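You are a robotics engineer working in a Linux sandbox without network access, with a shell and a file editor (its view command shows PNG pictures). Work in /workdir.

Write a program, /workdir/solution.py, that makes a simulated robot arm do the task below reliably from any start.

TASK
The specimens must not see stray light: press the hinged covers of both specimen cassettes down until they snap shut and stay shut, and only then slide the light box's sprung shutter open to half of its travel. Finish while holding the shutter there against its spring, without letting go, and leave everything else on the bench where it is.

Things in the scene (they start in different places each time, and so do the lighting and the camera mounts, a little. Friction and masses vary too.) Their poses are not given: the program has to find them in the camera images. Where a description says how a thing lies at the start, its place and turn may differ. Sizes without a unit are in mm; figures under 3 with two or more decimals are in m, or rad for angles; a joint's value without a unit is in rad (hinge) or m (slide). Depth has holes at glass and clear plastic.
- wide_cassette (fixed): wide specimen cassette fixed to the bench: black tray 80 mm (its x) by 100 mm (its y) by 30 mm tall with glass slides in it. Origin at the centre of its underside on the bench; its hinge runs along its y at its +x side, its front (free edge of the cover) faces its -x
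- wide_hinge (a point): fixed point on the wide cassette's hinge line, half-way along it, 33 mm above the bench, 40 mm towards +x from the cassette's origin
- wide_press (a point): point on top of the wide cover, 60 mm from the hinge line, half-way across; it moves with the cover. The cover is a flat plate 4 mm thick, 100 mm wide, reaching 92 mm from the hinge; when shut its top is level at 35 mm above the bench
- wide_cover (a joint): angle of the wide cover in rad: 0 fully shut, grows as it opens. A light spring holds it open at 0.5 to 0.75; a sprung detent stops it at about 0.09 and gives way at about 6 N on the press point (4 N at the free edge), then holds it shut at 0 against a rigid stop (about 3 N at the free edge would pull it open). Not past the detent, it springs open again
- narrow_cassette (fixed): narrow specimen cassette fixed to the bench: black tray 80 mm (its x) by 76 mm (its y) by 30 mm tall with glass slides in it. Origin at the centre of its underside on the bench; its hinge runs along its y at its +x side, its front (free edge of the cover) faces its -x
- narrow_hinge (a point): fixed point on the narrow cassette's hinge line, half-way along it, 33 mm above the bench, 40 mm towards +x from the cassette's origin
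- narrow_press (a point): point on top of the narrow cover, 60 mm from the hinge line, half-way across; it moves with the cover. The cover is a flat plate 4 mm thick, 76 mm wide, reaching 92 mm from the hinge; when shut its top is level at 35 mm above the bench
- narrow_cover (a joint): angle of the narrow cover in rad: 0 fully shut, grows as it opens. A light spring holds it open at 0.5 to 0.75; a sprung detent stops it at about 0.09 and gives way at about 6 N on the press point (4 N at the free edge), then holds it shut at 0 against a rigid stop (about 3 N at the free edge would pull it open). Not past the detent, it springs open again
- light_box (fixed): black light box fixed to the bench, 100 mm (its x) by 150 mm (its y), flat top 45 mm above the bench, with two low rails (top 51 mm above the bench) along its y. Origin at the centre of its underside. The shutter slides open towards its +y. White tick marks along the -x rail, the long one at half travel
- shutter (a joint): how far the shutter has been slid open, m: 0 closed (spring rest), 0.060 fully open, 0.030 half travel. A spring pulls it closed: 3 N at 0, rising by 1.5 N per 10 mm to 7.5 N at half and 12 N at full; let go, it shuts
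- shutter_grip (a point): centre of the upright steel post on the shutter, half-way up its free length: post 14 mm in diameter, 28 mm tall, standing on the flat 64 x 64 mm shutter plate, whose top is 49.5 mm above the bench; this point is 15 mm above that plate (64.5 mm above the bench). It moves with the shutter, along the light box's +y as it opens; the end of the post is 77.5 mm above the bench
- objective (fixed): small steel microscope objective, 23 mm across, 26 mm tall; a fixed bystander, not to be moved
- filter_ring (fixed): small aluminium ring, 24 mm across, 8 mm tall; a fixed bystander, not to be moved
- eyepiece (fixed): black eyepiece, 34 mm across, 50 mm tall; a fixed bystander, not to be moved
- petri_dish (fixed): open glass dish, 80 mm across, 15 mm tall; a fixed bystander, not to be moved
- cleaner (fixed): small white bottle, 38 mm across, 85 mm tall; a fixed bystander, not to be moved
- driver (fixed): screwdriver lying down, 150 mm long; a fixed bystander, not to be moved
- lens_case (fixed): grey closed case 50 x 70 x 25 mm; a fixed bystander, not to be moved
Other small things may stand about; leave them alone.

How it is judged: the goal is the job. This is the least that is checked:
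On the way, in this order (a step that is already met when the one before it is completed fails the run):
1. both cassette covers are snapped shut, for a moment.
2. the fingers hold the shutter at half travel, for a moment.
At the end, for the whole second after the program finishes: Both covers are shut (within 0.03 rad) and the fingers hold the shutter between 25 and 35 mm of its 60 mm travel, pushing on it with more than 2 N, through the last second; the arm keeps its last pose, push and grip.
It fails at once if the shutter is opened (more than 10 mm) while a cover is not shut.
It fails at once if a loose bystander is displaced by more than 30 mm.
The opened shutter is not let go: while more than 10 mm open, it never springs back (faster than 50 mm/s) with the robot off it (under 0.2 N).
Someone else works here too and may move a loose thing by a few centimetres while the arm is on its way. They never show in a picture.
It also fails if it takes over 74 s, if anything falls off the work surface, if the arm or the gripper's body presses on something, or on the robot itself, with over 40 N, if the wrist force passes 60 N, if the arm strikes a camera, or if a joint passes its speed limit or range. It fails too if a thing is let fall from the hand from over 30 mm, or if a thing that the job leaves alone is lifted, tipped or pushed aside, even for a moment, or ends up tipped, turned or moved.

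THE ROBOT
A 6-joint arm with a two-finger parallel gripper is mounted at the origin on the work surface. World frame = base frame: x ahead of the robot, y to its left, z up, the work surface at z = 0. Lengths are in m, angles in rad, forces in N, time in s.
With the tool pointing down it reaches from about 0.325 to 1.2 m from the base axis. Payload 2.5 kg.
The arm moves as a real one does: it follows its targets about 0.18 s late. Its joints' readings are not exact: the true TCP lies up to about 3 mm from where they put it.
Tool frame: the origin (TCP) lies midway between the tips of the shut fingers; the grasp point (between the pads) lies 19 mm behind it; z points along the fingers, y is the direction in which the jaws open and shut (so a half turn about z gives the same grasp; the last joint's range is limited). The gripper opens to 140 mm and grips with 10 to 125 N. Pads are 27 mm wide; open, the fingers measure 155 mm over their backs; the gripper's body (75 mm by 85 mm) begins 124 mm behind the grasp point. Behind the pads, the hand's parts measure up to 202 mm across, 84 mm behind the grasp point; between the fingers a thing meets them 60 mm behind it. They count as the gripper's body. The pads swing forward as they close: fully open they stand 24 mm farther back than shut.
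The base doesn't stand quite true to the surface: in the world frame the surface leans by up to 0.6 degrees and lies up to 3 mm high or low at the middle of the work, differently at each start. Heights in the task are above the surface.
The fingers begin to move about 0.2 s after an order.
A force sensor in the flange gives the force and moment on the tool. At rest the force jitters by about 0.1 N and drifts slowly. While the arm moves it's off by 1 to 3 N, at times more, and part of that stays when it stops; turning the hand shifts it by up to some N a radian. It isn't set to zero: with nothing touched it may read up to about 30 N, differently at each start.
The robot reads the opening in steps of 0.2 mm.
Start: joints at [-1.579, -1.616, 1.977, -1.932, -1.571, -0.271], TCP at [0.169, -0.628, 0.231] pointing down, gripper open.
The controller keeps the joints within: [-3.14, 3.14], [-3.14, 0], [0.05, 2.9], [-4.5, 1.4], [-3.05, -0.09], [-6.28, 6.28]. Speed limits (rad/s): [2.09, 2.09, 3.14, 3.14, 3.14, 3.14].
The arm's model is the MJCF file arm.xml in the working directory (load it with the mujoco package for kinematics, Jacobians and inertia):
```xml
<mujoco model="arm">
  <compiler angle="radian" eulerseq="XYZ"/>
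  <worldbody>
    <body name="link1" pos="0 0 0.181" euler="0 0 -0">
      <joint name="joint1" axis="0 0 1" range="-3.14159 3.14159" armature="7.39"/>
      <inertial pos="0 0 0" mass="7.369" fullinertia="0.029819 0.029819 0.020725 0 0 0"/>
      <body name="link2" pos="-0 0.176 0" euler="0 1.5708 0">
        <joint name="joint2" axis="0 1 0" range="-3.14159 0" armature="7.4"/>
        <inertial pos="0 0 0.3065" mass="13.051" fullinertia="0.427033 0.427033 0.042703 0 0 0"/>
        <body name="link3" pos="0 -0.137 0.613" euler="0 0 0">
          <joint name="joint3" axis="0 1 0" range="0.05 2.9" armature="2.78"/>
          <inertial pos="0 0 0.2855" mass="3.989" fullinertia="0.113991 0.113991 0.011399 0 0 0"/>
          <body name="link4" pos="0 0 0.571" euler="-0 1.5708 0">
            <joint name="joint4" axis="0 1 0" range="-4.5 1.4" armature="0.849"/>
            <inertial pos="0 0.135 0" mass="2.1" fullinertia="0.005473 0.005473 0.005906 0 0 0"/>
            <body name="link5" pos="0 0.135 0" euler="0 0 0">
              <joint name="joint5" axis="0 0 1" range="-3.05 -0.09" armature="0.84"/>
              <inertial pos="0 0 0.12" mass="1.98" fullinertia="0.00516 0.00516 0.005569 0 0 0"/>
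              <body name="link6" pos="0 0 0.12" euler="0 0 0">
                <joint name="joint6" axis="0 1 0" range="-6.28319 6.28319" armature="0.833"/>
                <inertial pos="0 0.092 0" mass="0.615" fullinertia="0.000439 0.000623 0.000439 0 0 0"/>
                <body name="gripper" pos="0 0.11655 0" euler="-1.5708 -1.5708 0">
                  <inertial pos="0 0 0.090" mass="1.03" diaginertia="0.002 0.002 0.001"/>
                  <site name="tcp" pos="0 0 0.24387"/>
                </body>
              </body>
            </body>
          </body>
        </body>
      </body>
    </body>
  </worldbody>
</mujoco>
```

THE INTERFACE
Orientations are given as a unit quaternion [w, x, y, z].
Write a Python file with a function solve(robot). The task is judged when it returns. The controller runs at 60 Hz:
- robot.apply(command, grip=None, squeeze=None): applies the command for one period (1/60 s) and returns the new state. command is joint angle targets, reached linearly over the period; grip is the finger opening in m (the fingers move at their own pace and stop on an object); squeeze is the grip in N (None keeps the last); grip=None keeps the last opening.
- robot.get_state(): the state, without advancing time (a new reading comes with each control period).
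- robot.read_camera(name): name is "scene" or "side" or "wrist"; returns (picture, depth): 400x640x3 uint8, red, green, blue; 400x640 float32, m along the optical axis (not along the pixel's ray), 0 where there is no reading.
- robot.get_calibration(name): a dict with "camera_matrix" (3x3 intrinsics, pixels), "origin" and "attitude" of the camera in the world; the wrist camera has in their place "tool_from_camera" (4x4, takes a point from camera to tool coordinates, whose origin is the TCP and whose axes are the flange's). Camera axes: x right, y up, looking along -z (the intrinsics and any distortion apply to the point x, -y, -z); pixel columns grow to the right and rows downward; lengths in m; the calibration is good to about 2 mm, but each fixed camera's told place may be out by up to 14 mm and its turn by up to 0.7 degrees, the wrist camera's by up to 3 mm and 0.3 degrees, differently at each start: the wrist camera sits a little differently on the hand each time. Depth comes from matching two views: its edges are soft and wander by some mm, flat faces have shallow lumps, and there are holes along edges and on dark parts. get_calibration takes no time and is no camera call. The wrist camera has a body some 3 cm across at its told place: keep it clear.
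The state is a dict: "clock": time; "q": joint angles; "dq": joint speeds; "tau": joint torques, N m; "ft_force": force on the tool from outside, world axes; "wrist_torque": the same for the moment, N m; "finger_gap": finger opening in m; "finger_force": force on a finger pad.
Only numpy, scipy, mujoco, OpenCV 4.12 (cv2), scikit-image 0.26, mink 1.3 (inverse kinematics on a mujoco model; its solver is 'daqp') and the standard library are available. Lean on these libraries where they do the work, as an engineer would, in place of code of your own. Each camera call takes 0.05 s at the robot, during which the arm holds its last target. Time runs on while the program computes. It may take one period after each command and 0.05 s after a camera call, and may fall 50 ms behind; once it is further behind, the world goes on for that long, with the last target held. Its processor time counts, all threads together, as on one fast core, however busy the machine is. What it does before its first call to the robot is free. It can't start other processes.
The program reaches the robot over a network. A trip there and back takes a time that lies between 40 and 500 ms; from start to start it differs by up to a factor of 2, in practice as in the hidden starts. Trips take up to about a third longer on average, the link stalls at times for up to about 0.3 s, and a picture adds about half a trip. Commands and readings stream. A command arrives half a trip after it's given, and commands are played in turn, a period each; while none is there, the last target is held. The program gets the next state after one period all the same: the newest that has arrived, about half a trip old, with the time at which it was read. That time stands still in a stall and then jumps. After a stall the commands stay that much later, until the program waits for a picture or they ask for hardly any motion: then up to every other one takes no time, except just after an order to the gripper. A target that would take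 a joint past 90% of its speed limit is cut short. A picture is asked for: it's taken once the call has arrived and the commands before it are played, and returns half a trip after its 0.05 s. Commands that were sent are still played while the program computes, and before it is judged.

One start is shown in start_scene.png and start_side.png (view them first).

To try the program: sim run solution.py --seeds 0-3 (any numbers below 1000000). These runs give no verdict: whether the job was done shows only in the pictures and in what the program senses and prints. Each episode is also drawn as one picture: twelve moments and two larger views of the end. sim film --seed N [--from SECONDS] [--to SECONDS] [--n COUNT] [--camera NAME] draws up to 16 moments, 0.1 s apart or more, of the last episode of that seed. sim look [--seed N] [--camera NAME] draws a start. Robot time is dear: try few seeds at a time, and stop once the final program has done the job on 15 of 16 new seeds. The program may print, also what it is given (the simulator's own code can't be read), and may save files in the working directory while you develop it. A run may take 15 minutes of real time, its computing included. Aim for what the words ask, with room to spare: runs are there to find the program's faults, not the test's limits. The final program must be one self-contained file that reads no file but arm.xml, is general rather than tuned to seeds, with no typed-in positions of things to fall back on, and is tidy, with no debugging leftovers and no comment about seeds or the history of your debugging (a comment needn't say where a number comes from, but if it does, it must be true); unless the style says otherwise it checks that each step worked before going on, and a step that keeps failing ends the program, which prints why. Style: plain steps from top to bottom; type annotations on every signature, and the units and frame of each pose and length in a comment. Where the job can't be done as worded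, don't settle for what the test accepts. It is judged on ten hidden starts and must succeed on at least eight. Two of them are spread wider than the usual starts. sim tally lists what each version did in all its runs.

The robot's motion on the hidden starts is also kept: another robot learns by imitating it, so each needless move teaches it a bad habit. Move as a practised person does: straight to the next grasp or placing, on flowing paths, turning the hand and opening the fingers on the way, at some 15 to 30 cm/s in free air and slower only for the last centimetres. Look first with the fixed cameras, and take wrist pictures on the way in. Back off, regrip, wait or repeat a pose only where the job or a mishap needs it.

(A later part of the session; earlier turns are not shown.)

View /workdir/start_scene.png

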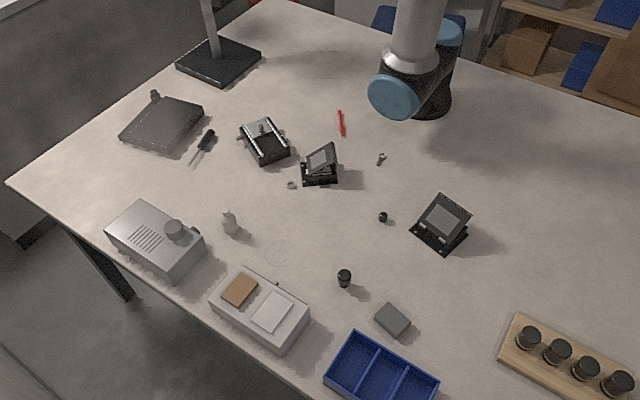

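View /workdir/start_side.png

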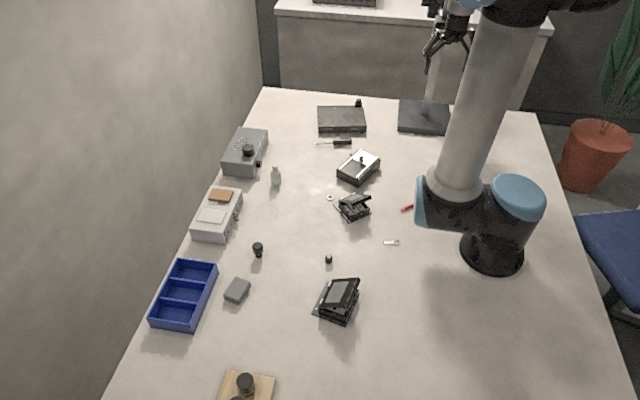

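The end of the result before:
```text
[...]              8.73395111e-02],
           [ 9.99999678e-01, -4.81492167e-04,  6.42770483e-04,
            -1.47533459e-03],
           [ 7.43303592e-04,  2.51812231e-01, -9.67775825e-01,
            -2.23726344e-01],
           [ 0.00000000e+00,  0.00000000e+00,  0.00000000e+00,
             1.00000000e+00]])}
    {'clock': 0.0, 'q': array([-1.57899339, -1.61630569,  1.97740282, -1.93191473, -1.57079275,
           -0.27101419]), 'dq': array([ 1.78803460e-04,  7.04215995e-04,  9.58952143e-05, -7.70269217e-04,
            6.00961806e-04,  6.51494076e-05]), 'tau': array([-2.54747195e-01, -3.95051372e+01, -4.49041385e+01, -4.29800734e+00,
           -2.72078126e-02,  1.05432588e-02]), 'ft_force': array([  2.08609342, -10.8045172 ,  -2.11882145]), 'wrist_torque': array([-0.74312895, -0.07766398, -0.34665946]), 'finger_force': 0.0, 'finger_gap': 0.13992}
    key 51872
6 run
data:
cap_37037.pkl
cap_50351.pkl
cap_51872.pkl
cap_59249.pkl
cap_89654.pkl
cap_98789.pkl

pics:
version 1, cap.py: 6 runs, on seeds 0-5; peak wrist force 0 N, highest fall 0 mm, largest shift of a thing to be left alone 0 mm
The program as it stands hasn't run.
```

```bash
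cd /workdir/data; i=0; for k in 50351 89654 98789 37037 59249 51872; do mv cap_$k.pkl s$i.pkl; i=$((i+1)); done; cd ..
cat > v.py <<'E'
import numpy as np, pickle, cv2
from scipy.spatial.transform import Rotation as R
def cloud(d,c):
    K=c['camera_matrix']; v,u=np.mgrid[:400,:640]
    p=np.stack([(u-K[0,2])/K[0,0]*d,-(v-K[1,2])/K[1,1]*d,-d],-1)
    return p@R.from_quat(c['attitude'],scalar_first=True).as_matrix().T+c['origin']
if __name__=='__main__':
  rows=[];hm=[]
  for s in range(6):
    D=pickle.load(open(f'data/s{s}.pkl','rb'))
    r=[]
    for n in('scene','side'):
        im,d,c=D[n];P=cloud(d,c)
        h=cv2.applyColorMap(np.clip((P[...,2]+.02)/.14*255,0,255).astype('u1'),cv2.COLORMAP_TURBO);h[d==0]=0
        r+=[im[...,::-1],h]
    rows.append(r)
  cv2.imwrite('pics/a.png',np.vstack([np.hstack([rows[i][0],rows[i+1][0]]) for i in(0,2,4)]))
  cv2.imwrite('pics/b.png',cv2.resize(np.vstack([np.hstack(rows[1][:2]),np.hstack(rows[1][2:])]),None,fx=1.5,fy=1.5))
  cv2.imwrite('pics/c.png',D['wrist'][0][...,::-1])
E
python v.py
```

View /workdir/pics/a.png

View /workdir/pics/b.png

View /workdir/pics/c.png

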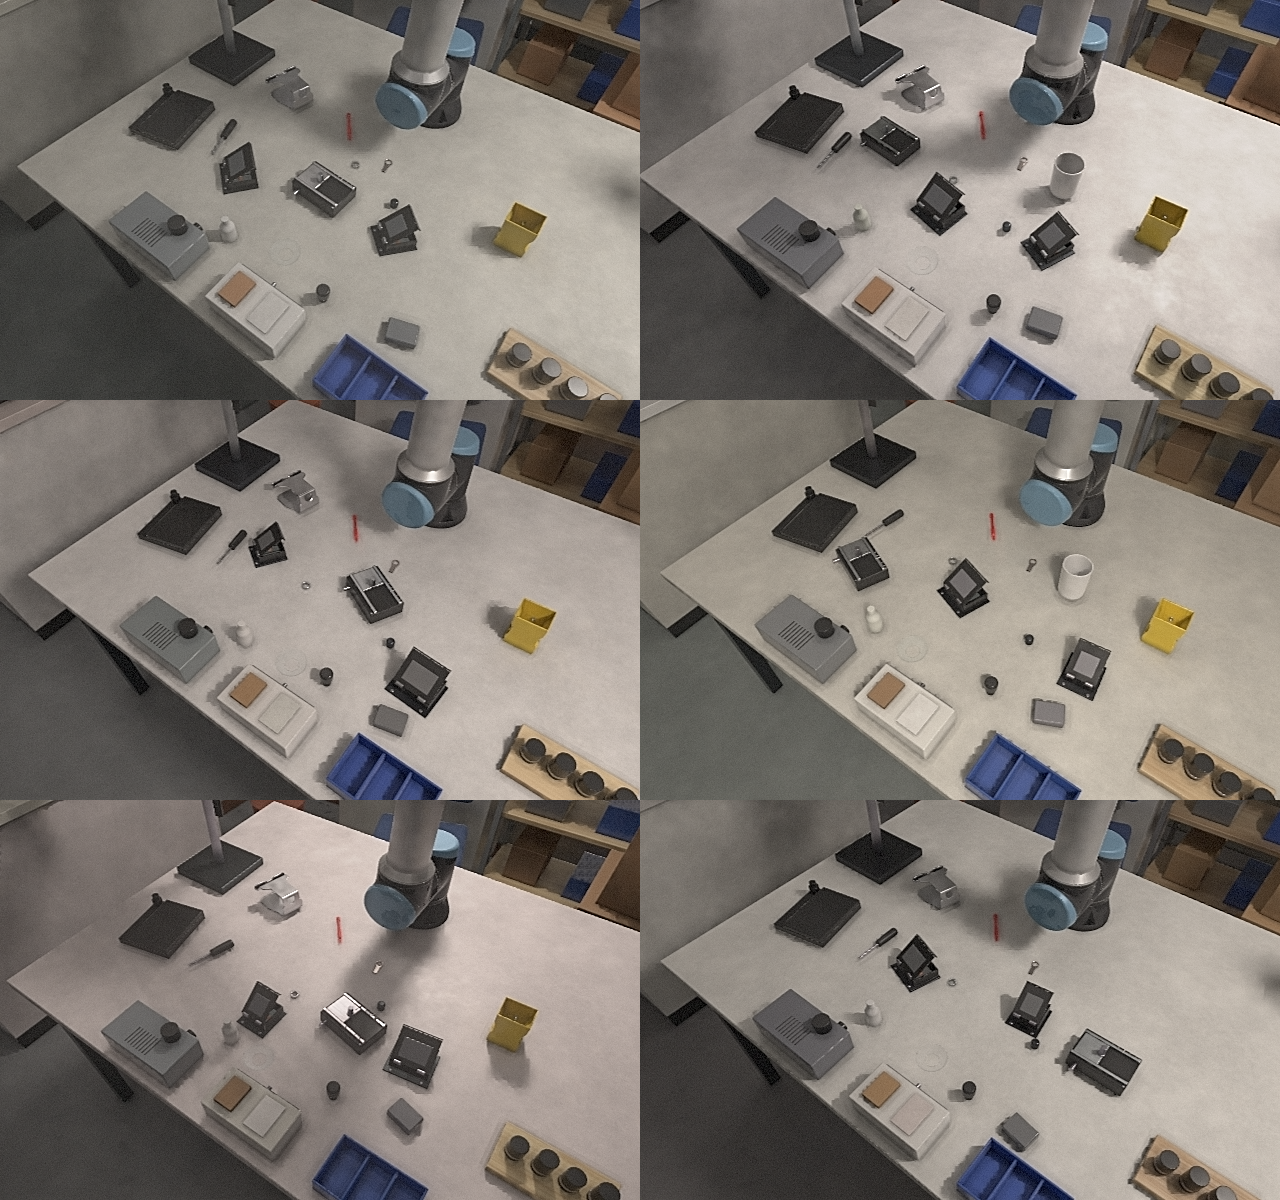

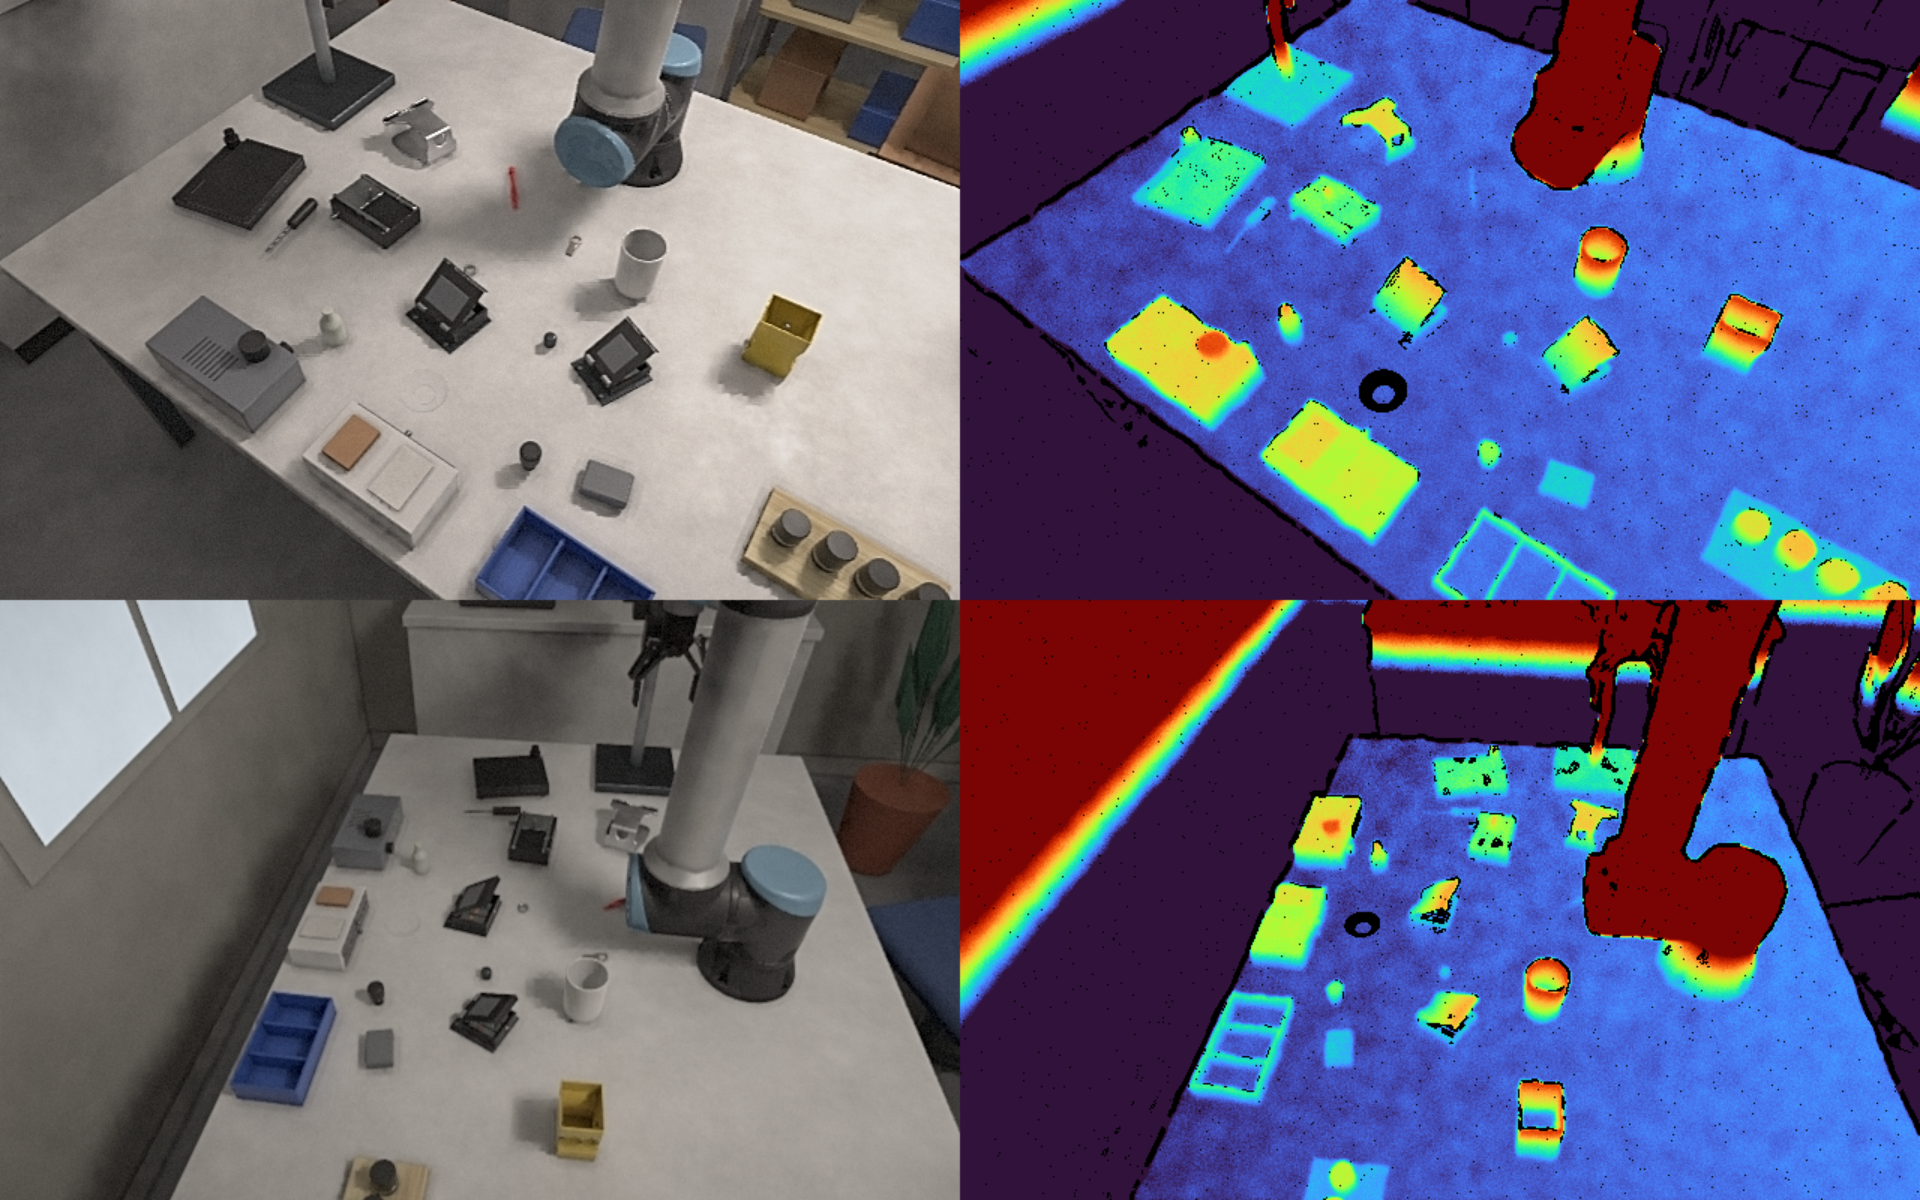

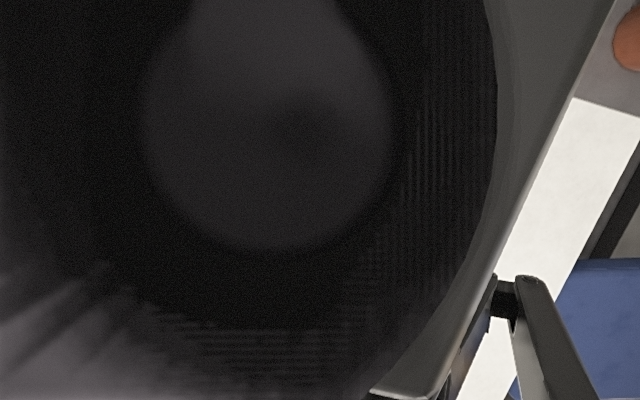

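```bash
cd /workdir; cat > v2.py <<'E'
from v import *
import mujoco
m=mujoco.MjModel.from_xml_path('arm.xml');dd=mujoco.MjData(m)
W=[];S=[]
for s in range(6):
    D=pickle.load(open(f'data/s{s}.pkl','rb'))
    W.append(D['wrist'][0][...,::-1]); d=D['wrist'][1]; print(s,(d>0).mean(),np.percentile(d[d>0],[1,25,50,75,99]))
    S.append(cv2.resize(D['side'][0][:150,360:520,::-1],None,fx=4,fy=4,interpolation=cv2.INTER_CUBIC))
    for n in('scene','side'):
        im,d,c=D[n];P=cloud(d,c)[d>0]
        P=P[(P[:,1]<-.5)&(P[:,1]>-.95)&(P[:,0]>-.1)&(P[:,0]<.5)]
        for z in (.08,.14,.2):
            q=P[abs(P[:,2]-z)<.01]
            if len(q): print('  ',n,z,np.median(q,0).round(3),len(q))
dd.qpos[:]=D['state']['q'];mujoco.mj_forward(m,dd);Rm=dd.site_xmat[0].reshape(3,3);print(dd.site_xpos,Rm, dd.site_xpos[0]+Rm@D['wrist'][2]['tool_from_camera'][:3,3])
cv2.imwrite('pics/a.png',np.vstack([np.hstack(W[:3]),np.hstack(W[3:]),np.hstack(S[:3])]))
E
python v2.py; sim look --seed 5; sim film --seed 5 --n 2
```

View /workdir/pics/a.png

```text
0 0.38400390625 [0.05000978 0.05025155 0.05054997 0.0511358  1.24335225]
   scene 0.08 [ 0.193 -0.69   0.082] 45
   scene 0.14 [ 0.195 -0.693  0.14 ] 36
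   scene 0.2 [ 0.191 -0.696  0.199] 32
   side 0.08 [ 0.201 -0.68   0.079] 29
   side 0.14 [ 0.201 -0.683  0.14 ] 32
   side 0.2 [ 0.203 -0.682  0.199] 26
1 0.39440234375 [0.05001064 0.05027904 0.050636   0.10235913 1.2298199 ]
   scene 0.08 [ 0.218 -0.694  0.079] 51
   scene 0.14 [ 0.222 -0.689  0.14 ] 38
   scene 0.2 [ 0.222 -0.683  0.202] 42
   side 0.08 [ 0.198 -0.694  0.079] 35
   side 0.14 [ 0.197 -0.689  0.138] 25
   side 0.2 [ 0.194 -0.689  0.2  ] 25
2 0.39326953125 [0.05001096 0.05028735 0.05067458 0.45393768 1.2482513 ]
   scene 0.08 [ 0.205 -0.679  0.08 ] 28
   scene 0.14 [ 0.204 -0.685  0.141] 32
   scene 0.2 [ 0.203 -0.683  0.2  ] 49
   side 0.08 [ 0.225 -0.677  0.081] 32
   side 0.14 [ 0.222 -0.679  0.139] 29
   side 0.2 [ 0.219 -0.669  0.197] 32
3 0.31442578125 [0.05000765 0.0502118  0.05047151 0.0509496  1.26037471]
   scene 0.08 [ 0.21  -0.699  0.08 ] 38
   scene 0.14 [ 0.211 -0.695  0.14 ] 31
   scene 0.2 [ 0.213 -0.694  0.202] 35
   side 0.08 [ 0.203 -0.69   0.08 ] 43
   side 0.14 [ 0.197 -0.693  0.136] 21
   side 0.2 [ 0.202 -0.687  0.199] 25
4 0.3405859375 [0.0500093  0.05023479 0.05052928 0.05122886 1.23030406]
   scene 0.08 [ 0.208 -0.699  0.078] 81
   scene 0.14 [ 0.206 -0.693  0.139] 44
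   scene 0.2 [ 0.207 -0.693  0.199] 41
   side 0.08 [ 0.204 -0.688  0.082] 35
   side 0.14 [ 0.209 -0.693  0.142] 26
   side 0.2 [ 0.21  -0.691  0.202] 27
5 0.4704375 [0.05001337 0.05034485 0.05080291 0.46066851 1.2428609 ]
   scene 0.08 [ 0.218 -0.703  0.081] 49
   scene 0.14 [ 0.214 -0.701  0.141] 41
   scene 0.2 [ 0.217 -0.701  0.2  ] 36
   side 0.08 [ 0.205 -0.684  0.079] 31
   side 0.14 [ 0.204 -0.689  0.14 ] 23
   side 0.2 [ 0.208 -0.695  0.199] 32
[[ 0.16886086 -0.62770047  0.23121036]] [[ 2.59805523e-01 -9.65660960e-01 -8.40311880e-08]
 [-9.65660960e-01 -2.59805523e-01 -1.49126157e-05]
 [ 1.43786990e-05  3.95552556e-06 -1.00000000e+00]] [ 0.19297684 -0.71165419  0.45493796]
picture: /workdir/pics/look_1.png
picture: /workdir/pics/part_0_5.png
```

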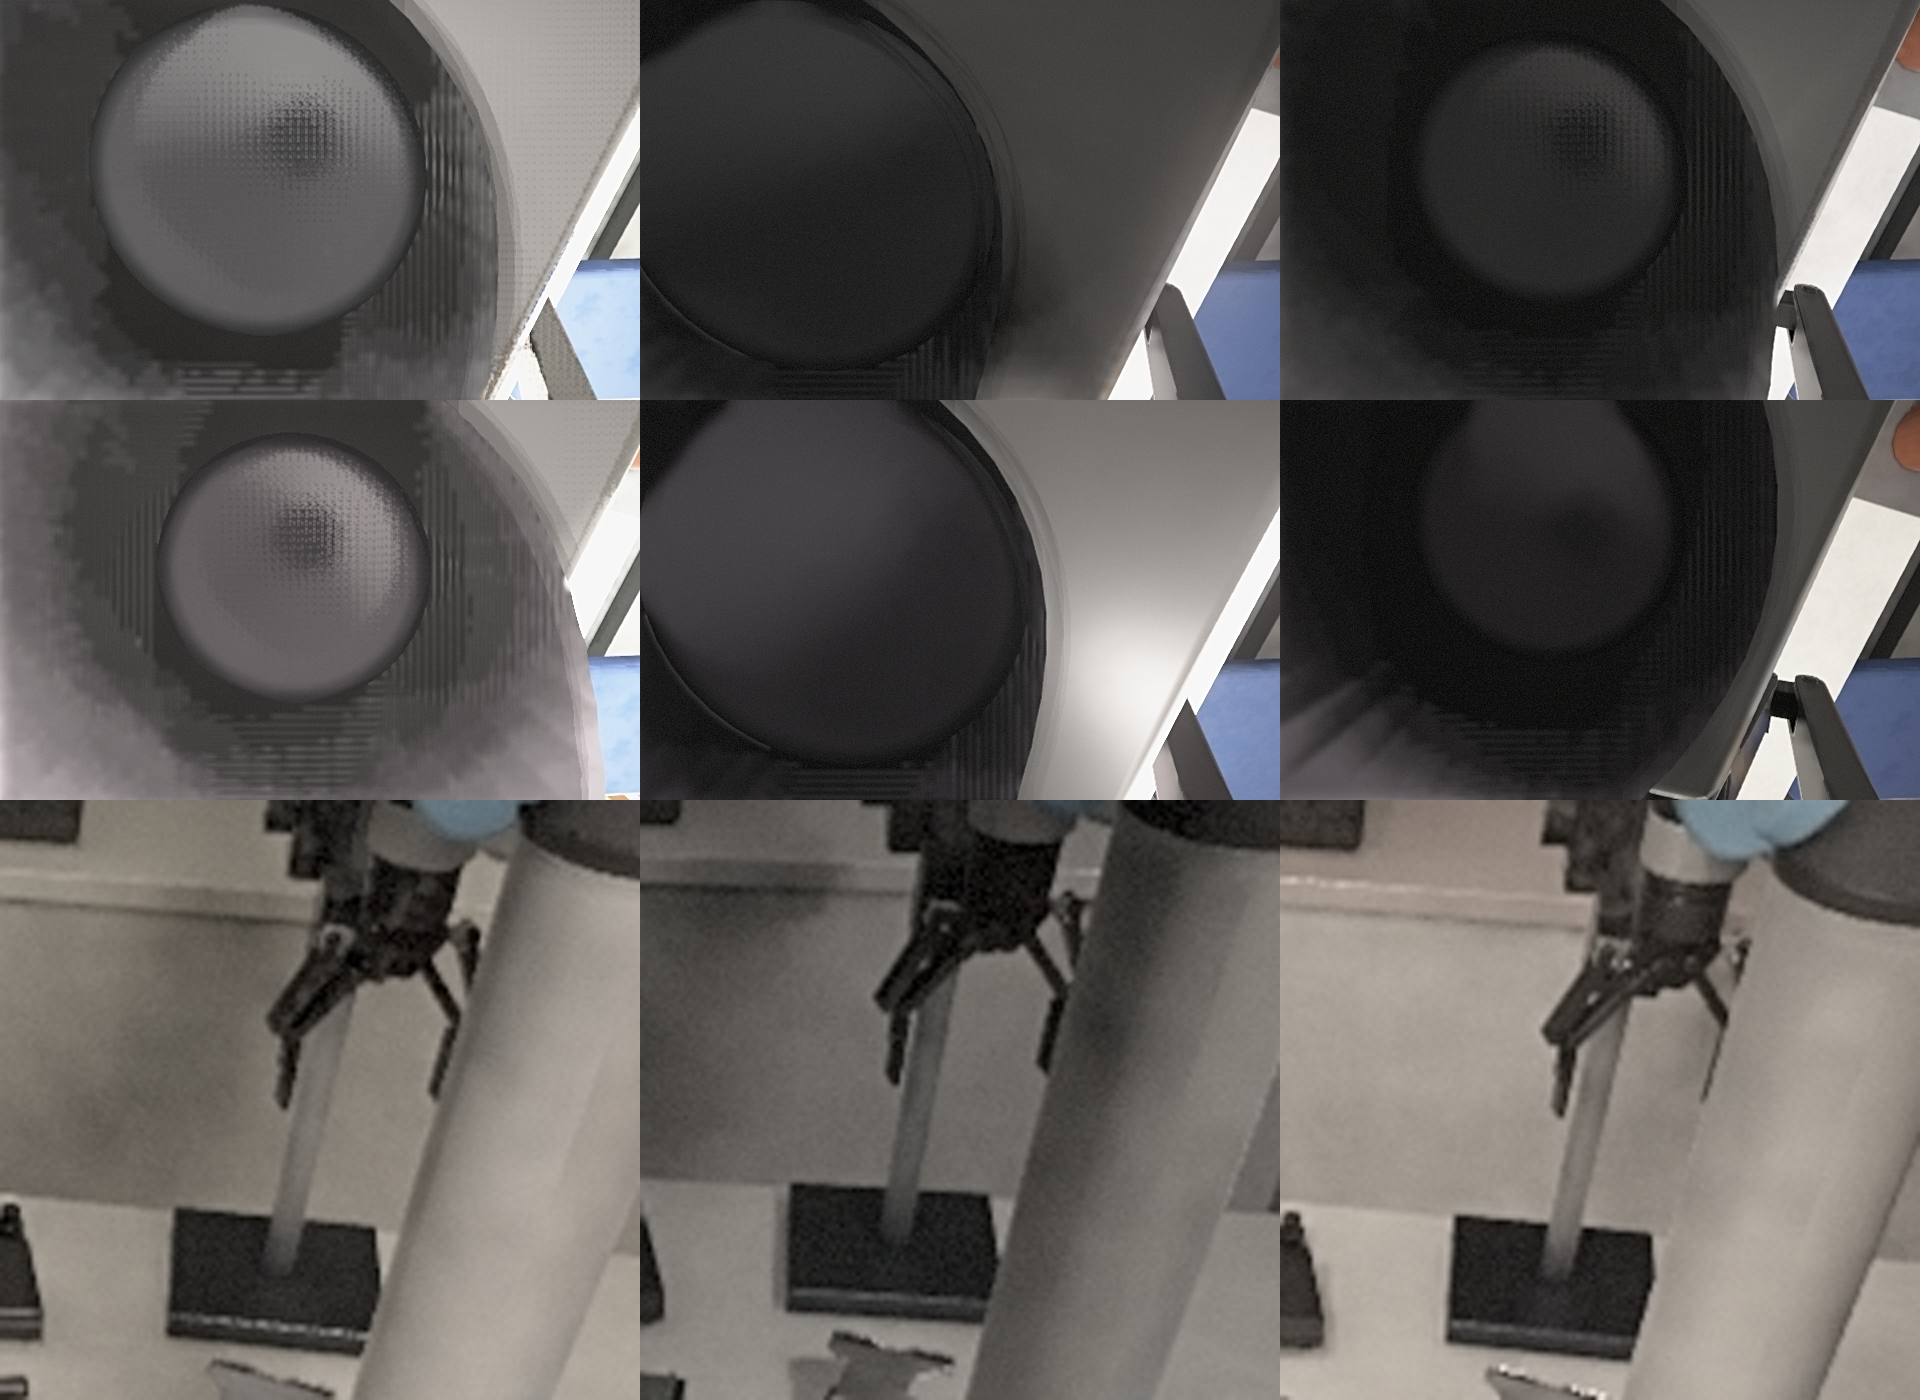

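```bash
cd /workdir; python -c "import matplotlib; print(1)"; cat > v3.py <<'E'
from v import *
out=[]
for s in (0,2,4):
    D=pickle.load(open(f'data/s{s}.pkl','rb'))
    im,d,c=D['side'];P=cloud(d,c)[d>0]
    P=P[(P[:,1]<-.45)&(P[:,1]>-1)&(P[:,0]>-.05)&(P[:,0]<.55)&(P[:,2]>.06)&(P[:,2]<.6)]
    a=np.zeros((600,600,3),'u1');b=a.copy()
    for g in range(0,600,100):
        for i in(a,b): i[g]=60;i[:,(g+50)%600]=60
    cz=cv2.applyColorMap((P[:,2]/.6*255).astype('u1'),cv2.COLORMAP_TURBO)[:,0];cy=cv2.applyColorMap(((P[:,1]+1)/.55*255).astype('u1'),cv2.COLORMAP_TURBO)[:,0]
    for p,c1,c2 in zip(P,cz,cy):
        cv2.circle(a,(int((p[0]+.05)*1000),int((-p[1]-.4)*1000)),1,c1.tolist(),-1)
        cv2.circle(b,(int((p[0]+.05)*1000),int((.6-p[2])*1000)),1,c2.tolist(),-1)
    out.append(np.vstack([a,b]))
cv2.imwrite('pics/a.png',np.hstack(out))
E
python v3.py
```

View /workdir/pics/a.png

View /workdir/pics/part_0_5.png

```text
Traceback (most recent call last):
  File "<string>", line 1, in <module>
    import matplotlib; print(1)
    ^^^^^^^^^^^^^^^^^
ModuleNotFoundError: No module named 'matplotlib'
```

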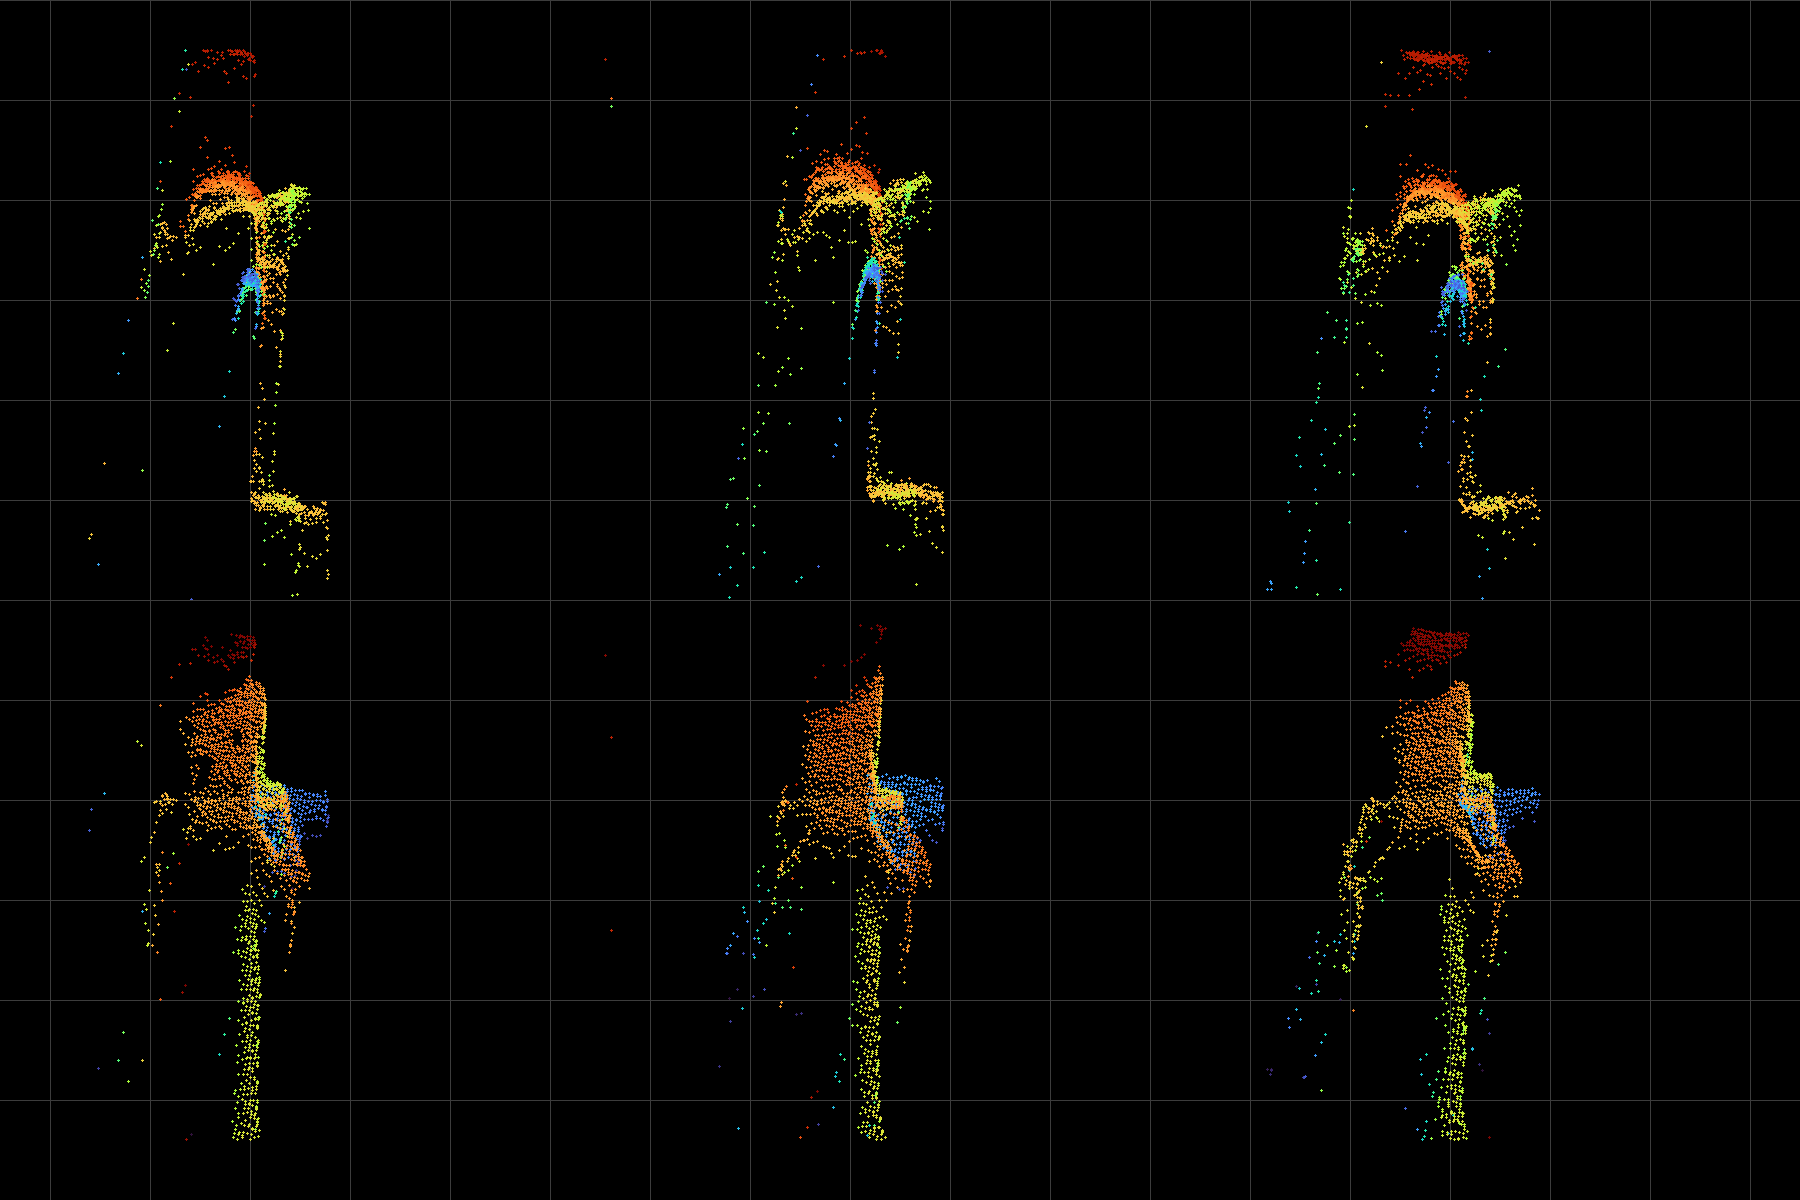

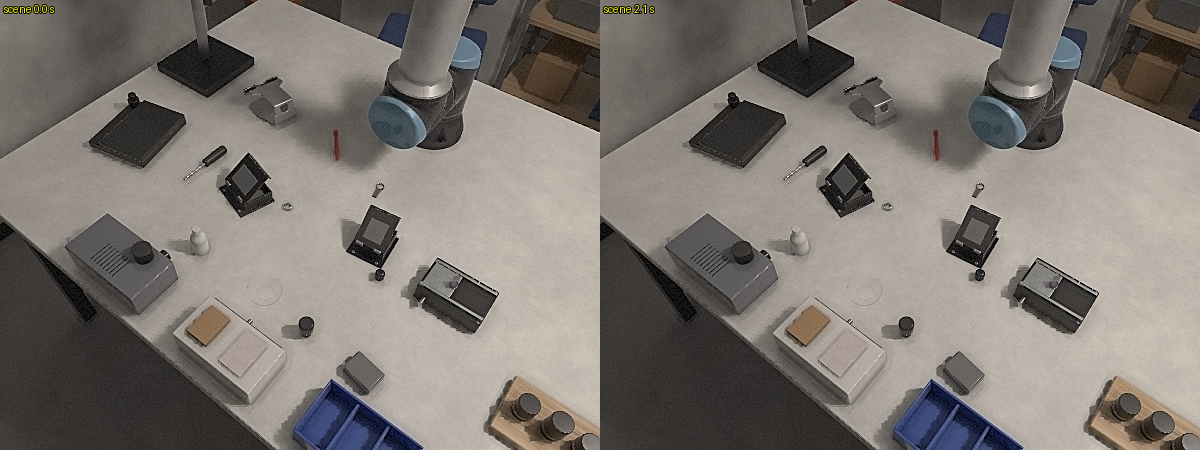

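```bash
cd /workdir; cat > per.py <<'E'
from dataclasses import dataclass
import cv2, numpy as np
from scipy import ndimage
from scipy.spatial.transform import Rotation

def fixed_pose(c):
    T=np.eye(4);T[:3,:3]=Rotation.from_quat(c['attitude'],scalar_first=True).as_matrix();T[:3,3]=c['origin'];return T
def cloud(d,K,T):
    v,u=np.indices(d.shape,dtype=np.float32)
    p=np.stack([(u-K[0,2])/K[0,0]*d,(K[1,2]-v)/K[1,1]*d,-d],-1)
    P=p@T[:3,:3].T+T[:3,3];P[d==0]=np.nan
    return P
def fit_plane(p,tol):
    A=np.c_[p[:,:2],np.ones(len(p))]
    rng=np.random.default_rng(0)
    t=rng.integers(len(p),size=(80,3))
    c=(np.linalg.pinv(A[t])@p[t,2:])[...,0]
    st=max(1,len(p)//1000)
    c=c[np.argmax((abs(A[::st]@c.T-p[::st,2:])<tol).sum(0))]
    for _ in range(3):
        k=abs(A@c-p[:,2])<tol
        c=np.linalg.lstsq(A[k],p[k,2],rcond=None)[0]
    return c,k
def blobs(P):
    r=np.hypot(P[...,0],P[...,1])
    ok=(r>.25)&(r<1.1)
    b=P[ok&(abs(P[...,2])<.04)][::20]
    c,_=fit_plane(b,.004)
    Q=P.copy();Q[...,2]-=P[...,:2]@c[:2]+c[2]
    n=np.cross(np.gradient(Q,axis=0),np.gradient(Q,axis=1));up=abs(n[...,2])/np.linalg.norm(n,axis=-1)
    p=Q[ok&(Q[...,2]>.037)&(Q[...,2]<.13)&~(up<.4)]
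    ij=((p[:,:2]+1.1)/.005).astype(int)
    g=np.zeros((441,441),bool);g[ij[:,0],ij[:,1]]=1
    l,k=ndimage.label(g,np.ones((3,3)));L=l[ij[:,0],ij[:,1]]
    ar=np.bincount(l.ravel())*25
    return c,[(p[L==i],ar[i]) for i in range(1,k+1) if ar[i]>2000]
if __name__=='__main__':
  import pickle,time
  np.set_printoptions(precision=3,suppress=True)
  for s in range(6):
    D=pickle.load(open(f'data/s{s}.pkl','rb'))
    for n in('scene','side'):
        im,d,c=D[n];t=time.time();pl,B=blobs(cloud(d,c['camera_matrix'],fixed_pose(c)))
        print(s,n,pl,time.time()-t)
        for p,ar in B:
            c,k=fit_plane(p,.005);q=p[k];tilt=np.arctan(np.hypot(*c[:2]))
            if tilt>.25:
                x=-c[:2]/np.hypot(*c[:2]);y=np.array([-x[1],x[0]])
                lo,hi=np.percentile(q[:,:2]@y,[2,98]);z=np.percentile(q[:,2],[2,98])
                print('   slope',q.mean(0),ar,'in %.2f tilt %.2f yaw %.2f w %.3f'%(k.mean(),tilt,np.arctan2(x[1],x[0]),(hi-lo)/.96),(z-.035)/np.sin(tilt))
            else:
                r=cv2.minAreaRect(q[:,:2].astype('f4'));print('   flat ',q.mean(0),ar,'in %.2f tilt %.2f'%(k.mean(),tilt),np.array(r[1]),round(r[2]),p[:,2].max().round(3))
E
python per.py
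```

```text
0 scene [-0.008  0.014  0.013] 0.05423283576965332
   flat  [ 0.214 -0.402  0.07 ] 8075 in 0.68 tilt 0.05 [0.117 0.1  ] 72 0.077
   slope [0.326 0.415 0.08 ] 5200 in 0.41 tilt 0.73 yaw -3.09 w 0.079 [0.02  0.105]
   flat  [ 0.537 -0.601  0.041] 24600 in 0.96 tilt 0.01 [0.202 0.155] 12 0.065
   flat  [ 0.489 -0.065  0.046] 13825 in 0.86 tilt 0.05 [0.146 0.097] 87 0.078
   slope [0.49  0.168 0.062] 6800 in 0.85 tilt 0.62 yaw -0.80 w 0.069 [0.005 0.089]
   slope [ 0.571 -0.295  0.06 ] 8375 in 0.89 tilt 0.50 yaw -0.76 w 0.094 [0.008 0.092]
   flat  [0.614 0.592 0.074] 2225 in 0.83 tilt 0.06 [0.031 0.04 ] 65 0.08
   flat  [ 0.864 -0.3    0.075] 27800 in 0.86 tilt 0.01 [0.118 0.224] 0 0.108
   flat  [0.863 0.036 0.063] 24625 in 0.74 tilt 0.01 [0.197 0.111] 90 0.079
   flat  [0.824 0.294 0.043] 3725 in 0.94 tilt 0.01 [0.123 0.202] 1 0.05
0 side [-0.01   0.011 -0.003] 0.02987194061279297
   flat  [ 0.231 -0.385  0.072] 6400 in 0.66 tilt 0.04 [0.101 0.089] 85 0.077
   slope [0.324 0.419 0.091] 3075 in 0.34 tilt 0.30 yaw -1.23 w 0.084 [0.133 0.237]
   flat  [ 0.54  -0.588  0.041] 16725 in 0.89 tilt 0.00 [0.193 0.173] 15 0.065
   flat  [ 0.49  -0.051  0.046] 12675 in 0.85 tilt 0.06 [0.156 0.095] 86 0.074
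   slope [0.492 0.178 0.065] 5150 in 0.89 tilt 0.60 yaw -0.72 w 0.073 [0.007 0.089]
   slope [ 0.573 -0.283  0.063] 3550 in 0.76 tilt 0.50 yaw -0.78 w 0.093 [0.011 0.091]
   flat  [ 0.861 -0.282  0.075] 18475 in 0.76 tilt 0.01 [0.221 0.112] 88 0.106
   flat  [0.858 0.332 0.042] 7325 in 0.89 tilt 0.02 [0.206 0.127] 90 0.051
   flat  [0.856 0.05  0.064] 18400 in 0.73 tilt 0.04 [0.195 0.103] 88 0.08
1 scene [-0.006  0.006 -0.002] 0.028296470642089844
   flat  [ 0.243 -0.394  0.07 ] 8525 in 0.61 tilt 0.05 [0.1   0.101] 80 0.077
   flat  [0.337 0.154 0.104] 3925 in 0.34 tilt 0.04 [0.088 0.066] 18 0.114
   slope [0.347 0.416 0.08 ] 5225 in 0.38 tilt 0.71 yaw -2.98 w 0.077 [0.022 0.104]
   flat  [ 0.477 -0.325  0.046] 13475 in 0.87 tilt 0.05 [0.146 0.099] 85 0.075
   flat  [ 0.562 -0.591  0.042] 26500 in 0.96 tilt 0.01 [0.2   0.169] 12 0.068
   slope [0.516 0.213 0.059] 6875 in 0.85 tilt 0.56 yaw -0.50 w 0.071 [0.006 0.084]
   slope [ 0.582 -0.074  0.061] 8250 in 0.84 tilt 0.61 yaw -0.21 w 0.092 [0.005 0.085]
   flat  [ 0.886 -0.293  0.075] 28300 in 0.86 tilt 0.02 [0.12 0.22] 0 0.109
   flat  [0.838 0.299 0.043] 3125 in 0.92 tilt 0.04 [0.119 0.201] 2 0.051
   flat  [0.881 0.042 0.063] 24325 in 0.76 tilt 0.00 [0.199 0.109] 89 0.079
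1 side [-0.014 -0.001  0.   ] 0.02872180938720703
   flat  [ 0.224 -0.407  0.069] 6350 in 0.65 tilt 0.11 [0.117 0.105] 72 0.076
   flat  [0.325 0.15  0.105] 3450 in 0.38 tilt 0.01 [0.085 0.068] 80 0.113
   slope [0.329 0.412 0.09 ] 2575 in 0.37 tilt 0.32 yaw -1.25 w 0.075 [0.121 0.22 ]
   flat  [ 0.46  -0.331  0.047] 8625 in 0.77 tilt 0.07 [0.15 0.09] 87 0.077
   flat  [ 0.539 -0.604  0.044] 15675 in 0.91 tilt 0.01 [0.189 0.172] 12 0.07
   slope [0.502 0.213 0.063] 6225 in 0.86 tilt 0.55 yaw -0.41 w 0.072 [0.006 0.094]
   slope [ 0.565 -0.075  0.065] 5800 in 0.84 tilt 0.64 yaw -0.27 w 0.097 [0.005 0.087]
   flat  [ 0.864 -0.294  0.076] 18225 in 0.74 tilt 0.01 [0.117 0.216] 2 0.108
   flat  [0.86  0.321 0.042] 7625 in 0.94 tilt 0.01 [0.125 0.209] 0 0.052
   flat  [0.863 0.042 0.065] 19050 in 0.73 tilt 0.05 [0.189 0.104] 89 0.079
2 scene [ 0.002  0.018 -0.012] 0.029326200485229492
   flat  [ 0.227 -0.379  0.071] 8550 in 0.63 tilt 0.04 [0.109 0.087] 81 0.081
   slope [0.333 0.427 0.081] 4750 in 0.38 tilt 0.71 yaw -3.09 w 0.075 [0.021 0.105]
   flat  [0.445 0.054 0.046] 14575 in 0.87 tilt 0.04 [0.152 0.105] 62 0.077
   slope [ 0.468 -0.305  0.06 ] 6275 in 0.84 tilt 0.48 yaw -0.56 w 0.072 [0.009 0.098]
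   flat  [ 0.548 -0.586  0.042] 24925 in 0.97 tilt 0.01 [0.2   0.188] 13 0.069
   slope [0.605 0.277 0.06 ] 9250 in 0.85 tilt 0.59 yaw -0.10 w 0.091 [0.006 0.085]
   flat  [0.616 0.545 0.065] 2025 in 0.81 tilt 0.05 [0.032 0.038] 75 0.071
   flat  [ 0.872 -0.284  0.075] 27650 in 0.87 tilt 0.00 [0.222 0.123] 89 0.109
   flat  [0.868 0.049 0.063] 24425 in 0.75 tilt 0.01 [0.11  0.201] 1 0.078
   slope [0.798 0.335 0.043] 2650 in 0.86 tilt 0.66 yaw -3.12 w 0.196 [0.004 0.021]
2 side [ 0.011  0.013 -0.014] 0.027739763259887695
   flat  [ 0.251 -0.385  0.07 ] 6825 in 0.63 tilt 0.02 [0.114 0.103] 80 0.076
   flat  [0.461 0.058 0.047] 13100 in 0.86 tilt 0.03 [0.147 0.101] 60 0.075
   slope [ 0.484 -0.293  0.067] 2875 in 0.76 tilt 0.52 yaw -0.69 w 0.074 [0.007 0.096]
   flat  [ 0.568 -0.584  0.043] 15950 in 0.93 tilt 0.01 [0.193 0.156] 11 0.053
   slope [0.621 0.281 0.064] 7525 in 0.88 tilt 0.62 yaw -0.11 w 0.093 [0.007 0.09 ]
   flat  [0.882 0.343 0.042] 7100 in 0.93 tilt 0.01 [0.208 0.128] 89 0.052
   flat  [ 0.889 -0.278  0.074] 17475 in 0.73 tilt 0.02 [0.221 0.116] 90 0.115
   flat  [0.88  0.058 0.063] 19200 in 0.71 tilt 0.05 [0.2   0.105] 90 0.08
3 scene [ 0.013 -0.001 -0.016] 0.02899336814880371
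   flat  [0.326 0.155 0.106] 4000 in 0.35 tilt 0.05 [0.086 0.072] 15 0.113
   slope [0.335 0.412 0.081] 5275 in 0.37 tilt 0.72 yaw -3.08 w 0.075 [0.024 0.107]
   flat  [ 0.557 -0.601  0.042] 25900 in 0.96 tilt 0.01 [0.203 0.154] 10 0.051
   slope [ 0.51  -0.076  0.062] 8250 in 0.87 tilt 0.55 yaw -0.36 w 0.093 [0.008 0.091]
   slope [0.541 0.299 0.061] 6750 in 0.83 tilt 0.61 yaw 0.08 w 0.066 [0.006 0.083]
   flat  [ 0.607 -0.366  0.045] 14100 in 0.85 tilt 0.02 [0.154 0.1  ] 68 0.075
   flat  [ 0.882 -0.296  0.075] 28250 in 0.87 tilt 0.01 [0.119 0.221] 1 0.111
   flat  [0.834 0.295 0.043] 3925 in 0.92 tilt 0.02 [0.123 0.202] 0 0.05
   flat  [0.874 0.038 0.063] 24025 in 0.76 tilt 0.01 [0.2   0.109] 90 0.078
3 side [ 0.013 -0.008 -0.002] 0.027642250061035156
   slope [0.332 0.161 0.079] 3250 in 0.32 tilt 0.77 yaw -1.72 w 0.063 [0.012 0.108]
   flat  [ 0.548 -0.593  0.043] 13950 in 0.90 tilt 0.03 [0.189 0.146] 9 0.052
   slope [ 0.505 -0.071  0.066] 5325 in 0.83 tilt 0.61 yaw -0.39 w 0.088 [0.006 0.09 ]
   slope [0.538 0.304 0.063] 6300 in 0.93 tilt 0.61 yaw 0.14 w 0.075 [0.007 0.09 ]
   flat  [ 0.602 -0.353  0.047] 9575 in 0.81 tilt 0.08 [0.14  0.102] 66 0.073
   flat  [ 0.868 -0.291  0.074] 17825 in 0.76 tilt 0.02 [0.214 0.116] 89 0.108
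   flat  [0.867 0.327 0.042] 7125 in 0.93 tilt 0.01 [0.127 0.206] 1 0.05
   flat  [0.87  0.046 0.066] 18450 in 0.69 tilt 0.07 [0.103 0.186] 4 0.078
4 scene [-0.012 -0.001  0.021] 0.026239395141601562
   flat  [ 0.231 -0.397  0.072] 7300 in 0.67 tilt 0.06 [0.106 0.093] 67 0.08
   slope [0.328 0.413 0.08 ] 4400 in 0.41 tilt 0.71 yaw -3.01 w 0.075 [0.022 0.107]
   flat  [ 0.549 -0.598  0.042] 25850 in 0.96 tilt 0.01 [0.203 0.188] 13 0.068
   flat  [0.527 0.077 0.047] 14550 in 0.88 tilt 0.04 [0.148 0.099] 78 0.077
   slope [0.528 0.25  0.06 ] 8300 in 0.85 tilt 0.62 yaw 0.10 w 0.094 [0.005 0.082]
   slope [ 0.63  -0.146  0.062] 6500 in 0.81 tilt 0.65 yaw -0.08 w 0.071 [0.007 0.085]
   flat  [0.614 0.589 0.074] 2200 in 0.80 tilt 0.09 [0.033 0.039] 71 0.08
   flat  [0.614 0.648 0.065] 2075 in 0.82 tilt 0.05 [0.035 0.039] 40 0.069
   flat  [ 0.874 -0.294  0.075] 27925 in 0.86 tilt 0.01 [0.117 0.221] 1 0.111
   flat  [0.829 0.292 0.043] 4050 in 0.90 tilt 0.01 [0.124 0.201] 0 0.05
   flat  [0.868 0.04  0.063] 23975 in 0.76 tilt 0.00 [0.197 0.108] 90 0.08
4 side [-0.012  0.005 -0.001] 0.02736663818359375
   flat  [ 0.235 -0.387  0.071] 6475 in 0.62 tilt 0.07 [0.105 0.075] 86 0.083
   slope [0.33  0.409 0.089] 3175 in 0.31 tilt 0.27 yaw -1.81 w 0.081 [0.153 0.26 ]
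   flat  [ 0.552 -0.591  0.042] 15900 in 0.89 tilt 0.03 [0.197 0.167] 15 0.066
   flat  [0.532 0.107 0.047] 21400 in 0.57 tilt 0.05 [0.299 0.11 ] 87 0.09
   slope [ 0.634 -0.141  0.065] 3950 in 0.85 tilt 0.62 yaw -0.06 w 0.068 [0.008 0.093]
   flat  [0.86  0.324 0.042] 7475 in 0.95 tilt 0.01 [0.127 0.208] 1 0.053
   flat  [ 0.87  -0.289  0.074] 18350 in 0.73 tilt 0.02 [0.218 0.114] 89 0.11
   flat  [0.863 0.046 0.065] 19775 in 0.70 tilt 0.08 [0.185 0.101] 89 0.079
5 scene [-0.005  0.004  0.008] 0.028842449188232422
   flat  [ 0.237 -0.416  0.07 ] 8200 in 0.64 tilt 0.10 [0.113 0.105] 67 0.078
   slope [0.46  0.091 0.061] 6125 in 0.81 tilt 0.63 yaw 0.09 w 0.067 [0.005 0.083]
   flat  [0.48  0.315 0.047] 14725 in 0.87 tilt 0.04 [0.103 0.142] 1 0.079
   flat  [ 0.56  -0.606  0.042] 26275 in 0.97 tilt 0.01 [0.199 0.186] 13 0.068
   slope [ 0.528 -0.247  0.063] 7475 in 0.82 tilt 0.64 yaw -0.34 w 0.094 [0.006 0.086]
   flat  [0.622 0.527 0.064] 2150 in 0.85 tilt 0.10 [0.034 0.043] 76 0.069
   flat  [ 0.882 -0.304  0.075] 27525 in 0.88 tilt 0.01 [0.121 0.223] 1 0.11
   flat  [0.83  0.287 0.043] 3300 in 0.93 tilt 0.03 [0.198 0.124] 90 0.05
   flat  [0.877 0.033 0.062] 24375 in 0.76 tilt 0.01 [0.199 0.11 ] 89 0.079
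5 side [ 0.002  0.015 -0.006] 0.028238534927368164
   flat  [ 0.235 -0.399  0.069] 6725 in 0.67 tilt 0.07 [0.115 0.101] 77 0.077
   slope [0.452 0.106 0.063] 5575 in 0.86 tilt 0.63 yaw 0.08 w 0.071 [0.005 0.088]
   flat  [0.473 0.331 0.047] 14125 in 0.89 tilt 0.03 [0.094 0.147] 1 0.08
   flat  [ 0.556 -0.589  0.042] 14800 in 0.97 tilt 0.03 [0.196 0.144] 14 0.05
   slope [ 0.522 -0.231  0.069] 4050 in 0.83 tilt 0.66 yaw -0.35 w 0.088 [0.006 0.092]
   flat  [ 0.87  -0.285  0.073] 18250 in 0.73 tilt 0.03 [0.219 0.114] 90 0.107
   flat  [0.863 0.332 0.042] 7700 in 0.92 tilt 0.01 [0.127 0.208] 1 0.051
   flat  [0.863 0.051 0.063] 18975 in 0.74 tilt 0.06 [0.107 0.19 ] 1 0.078
```

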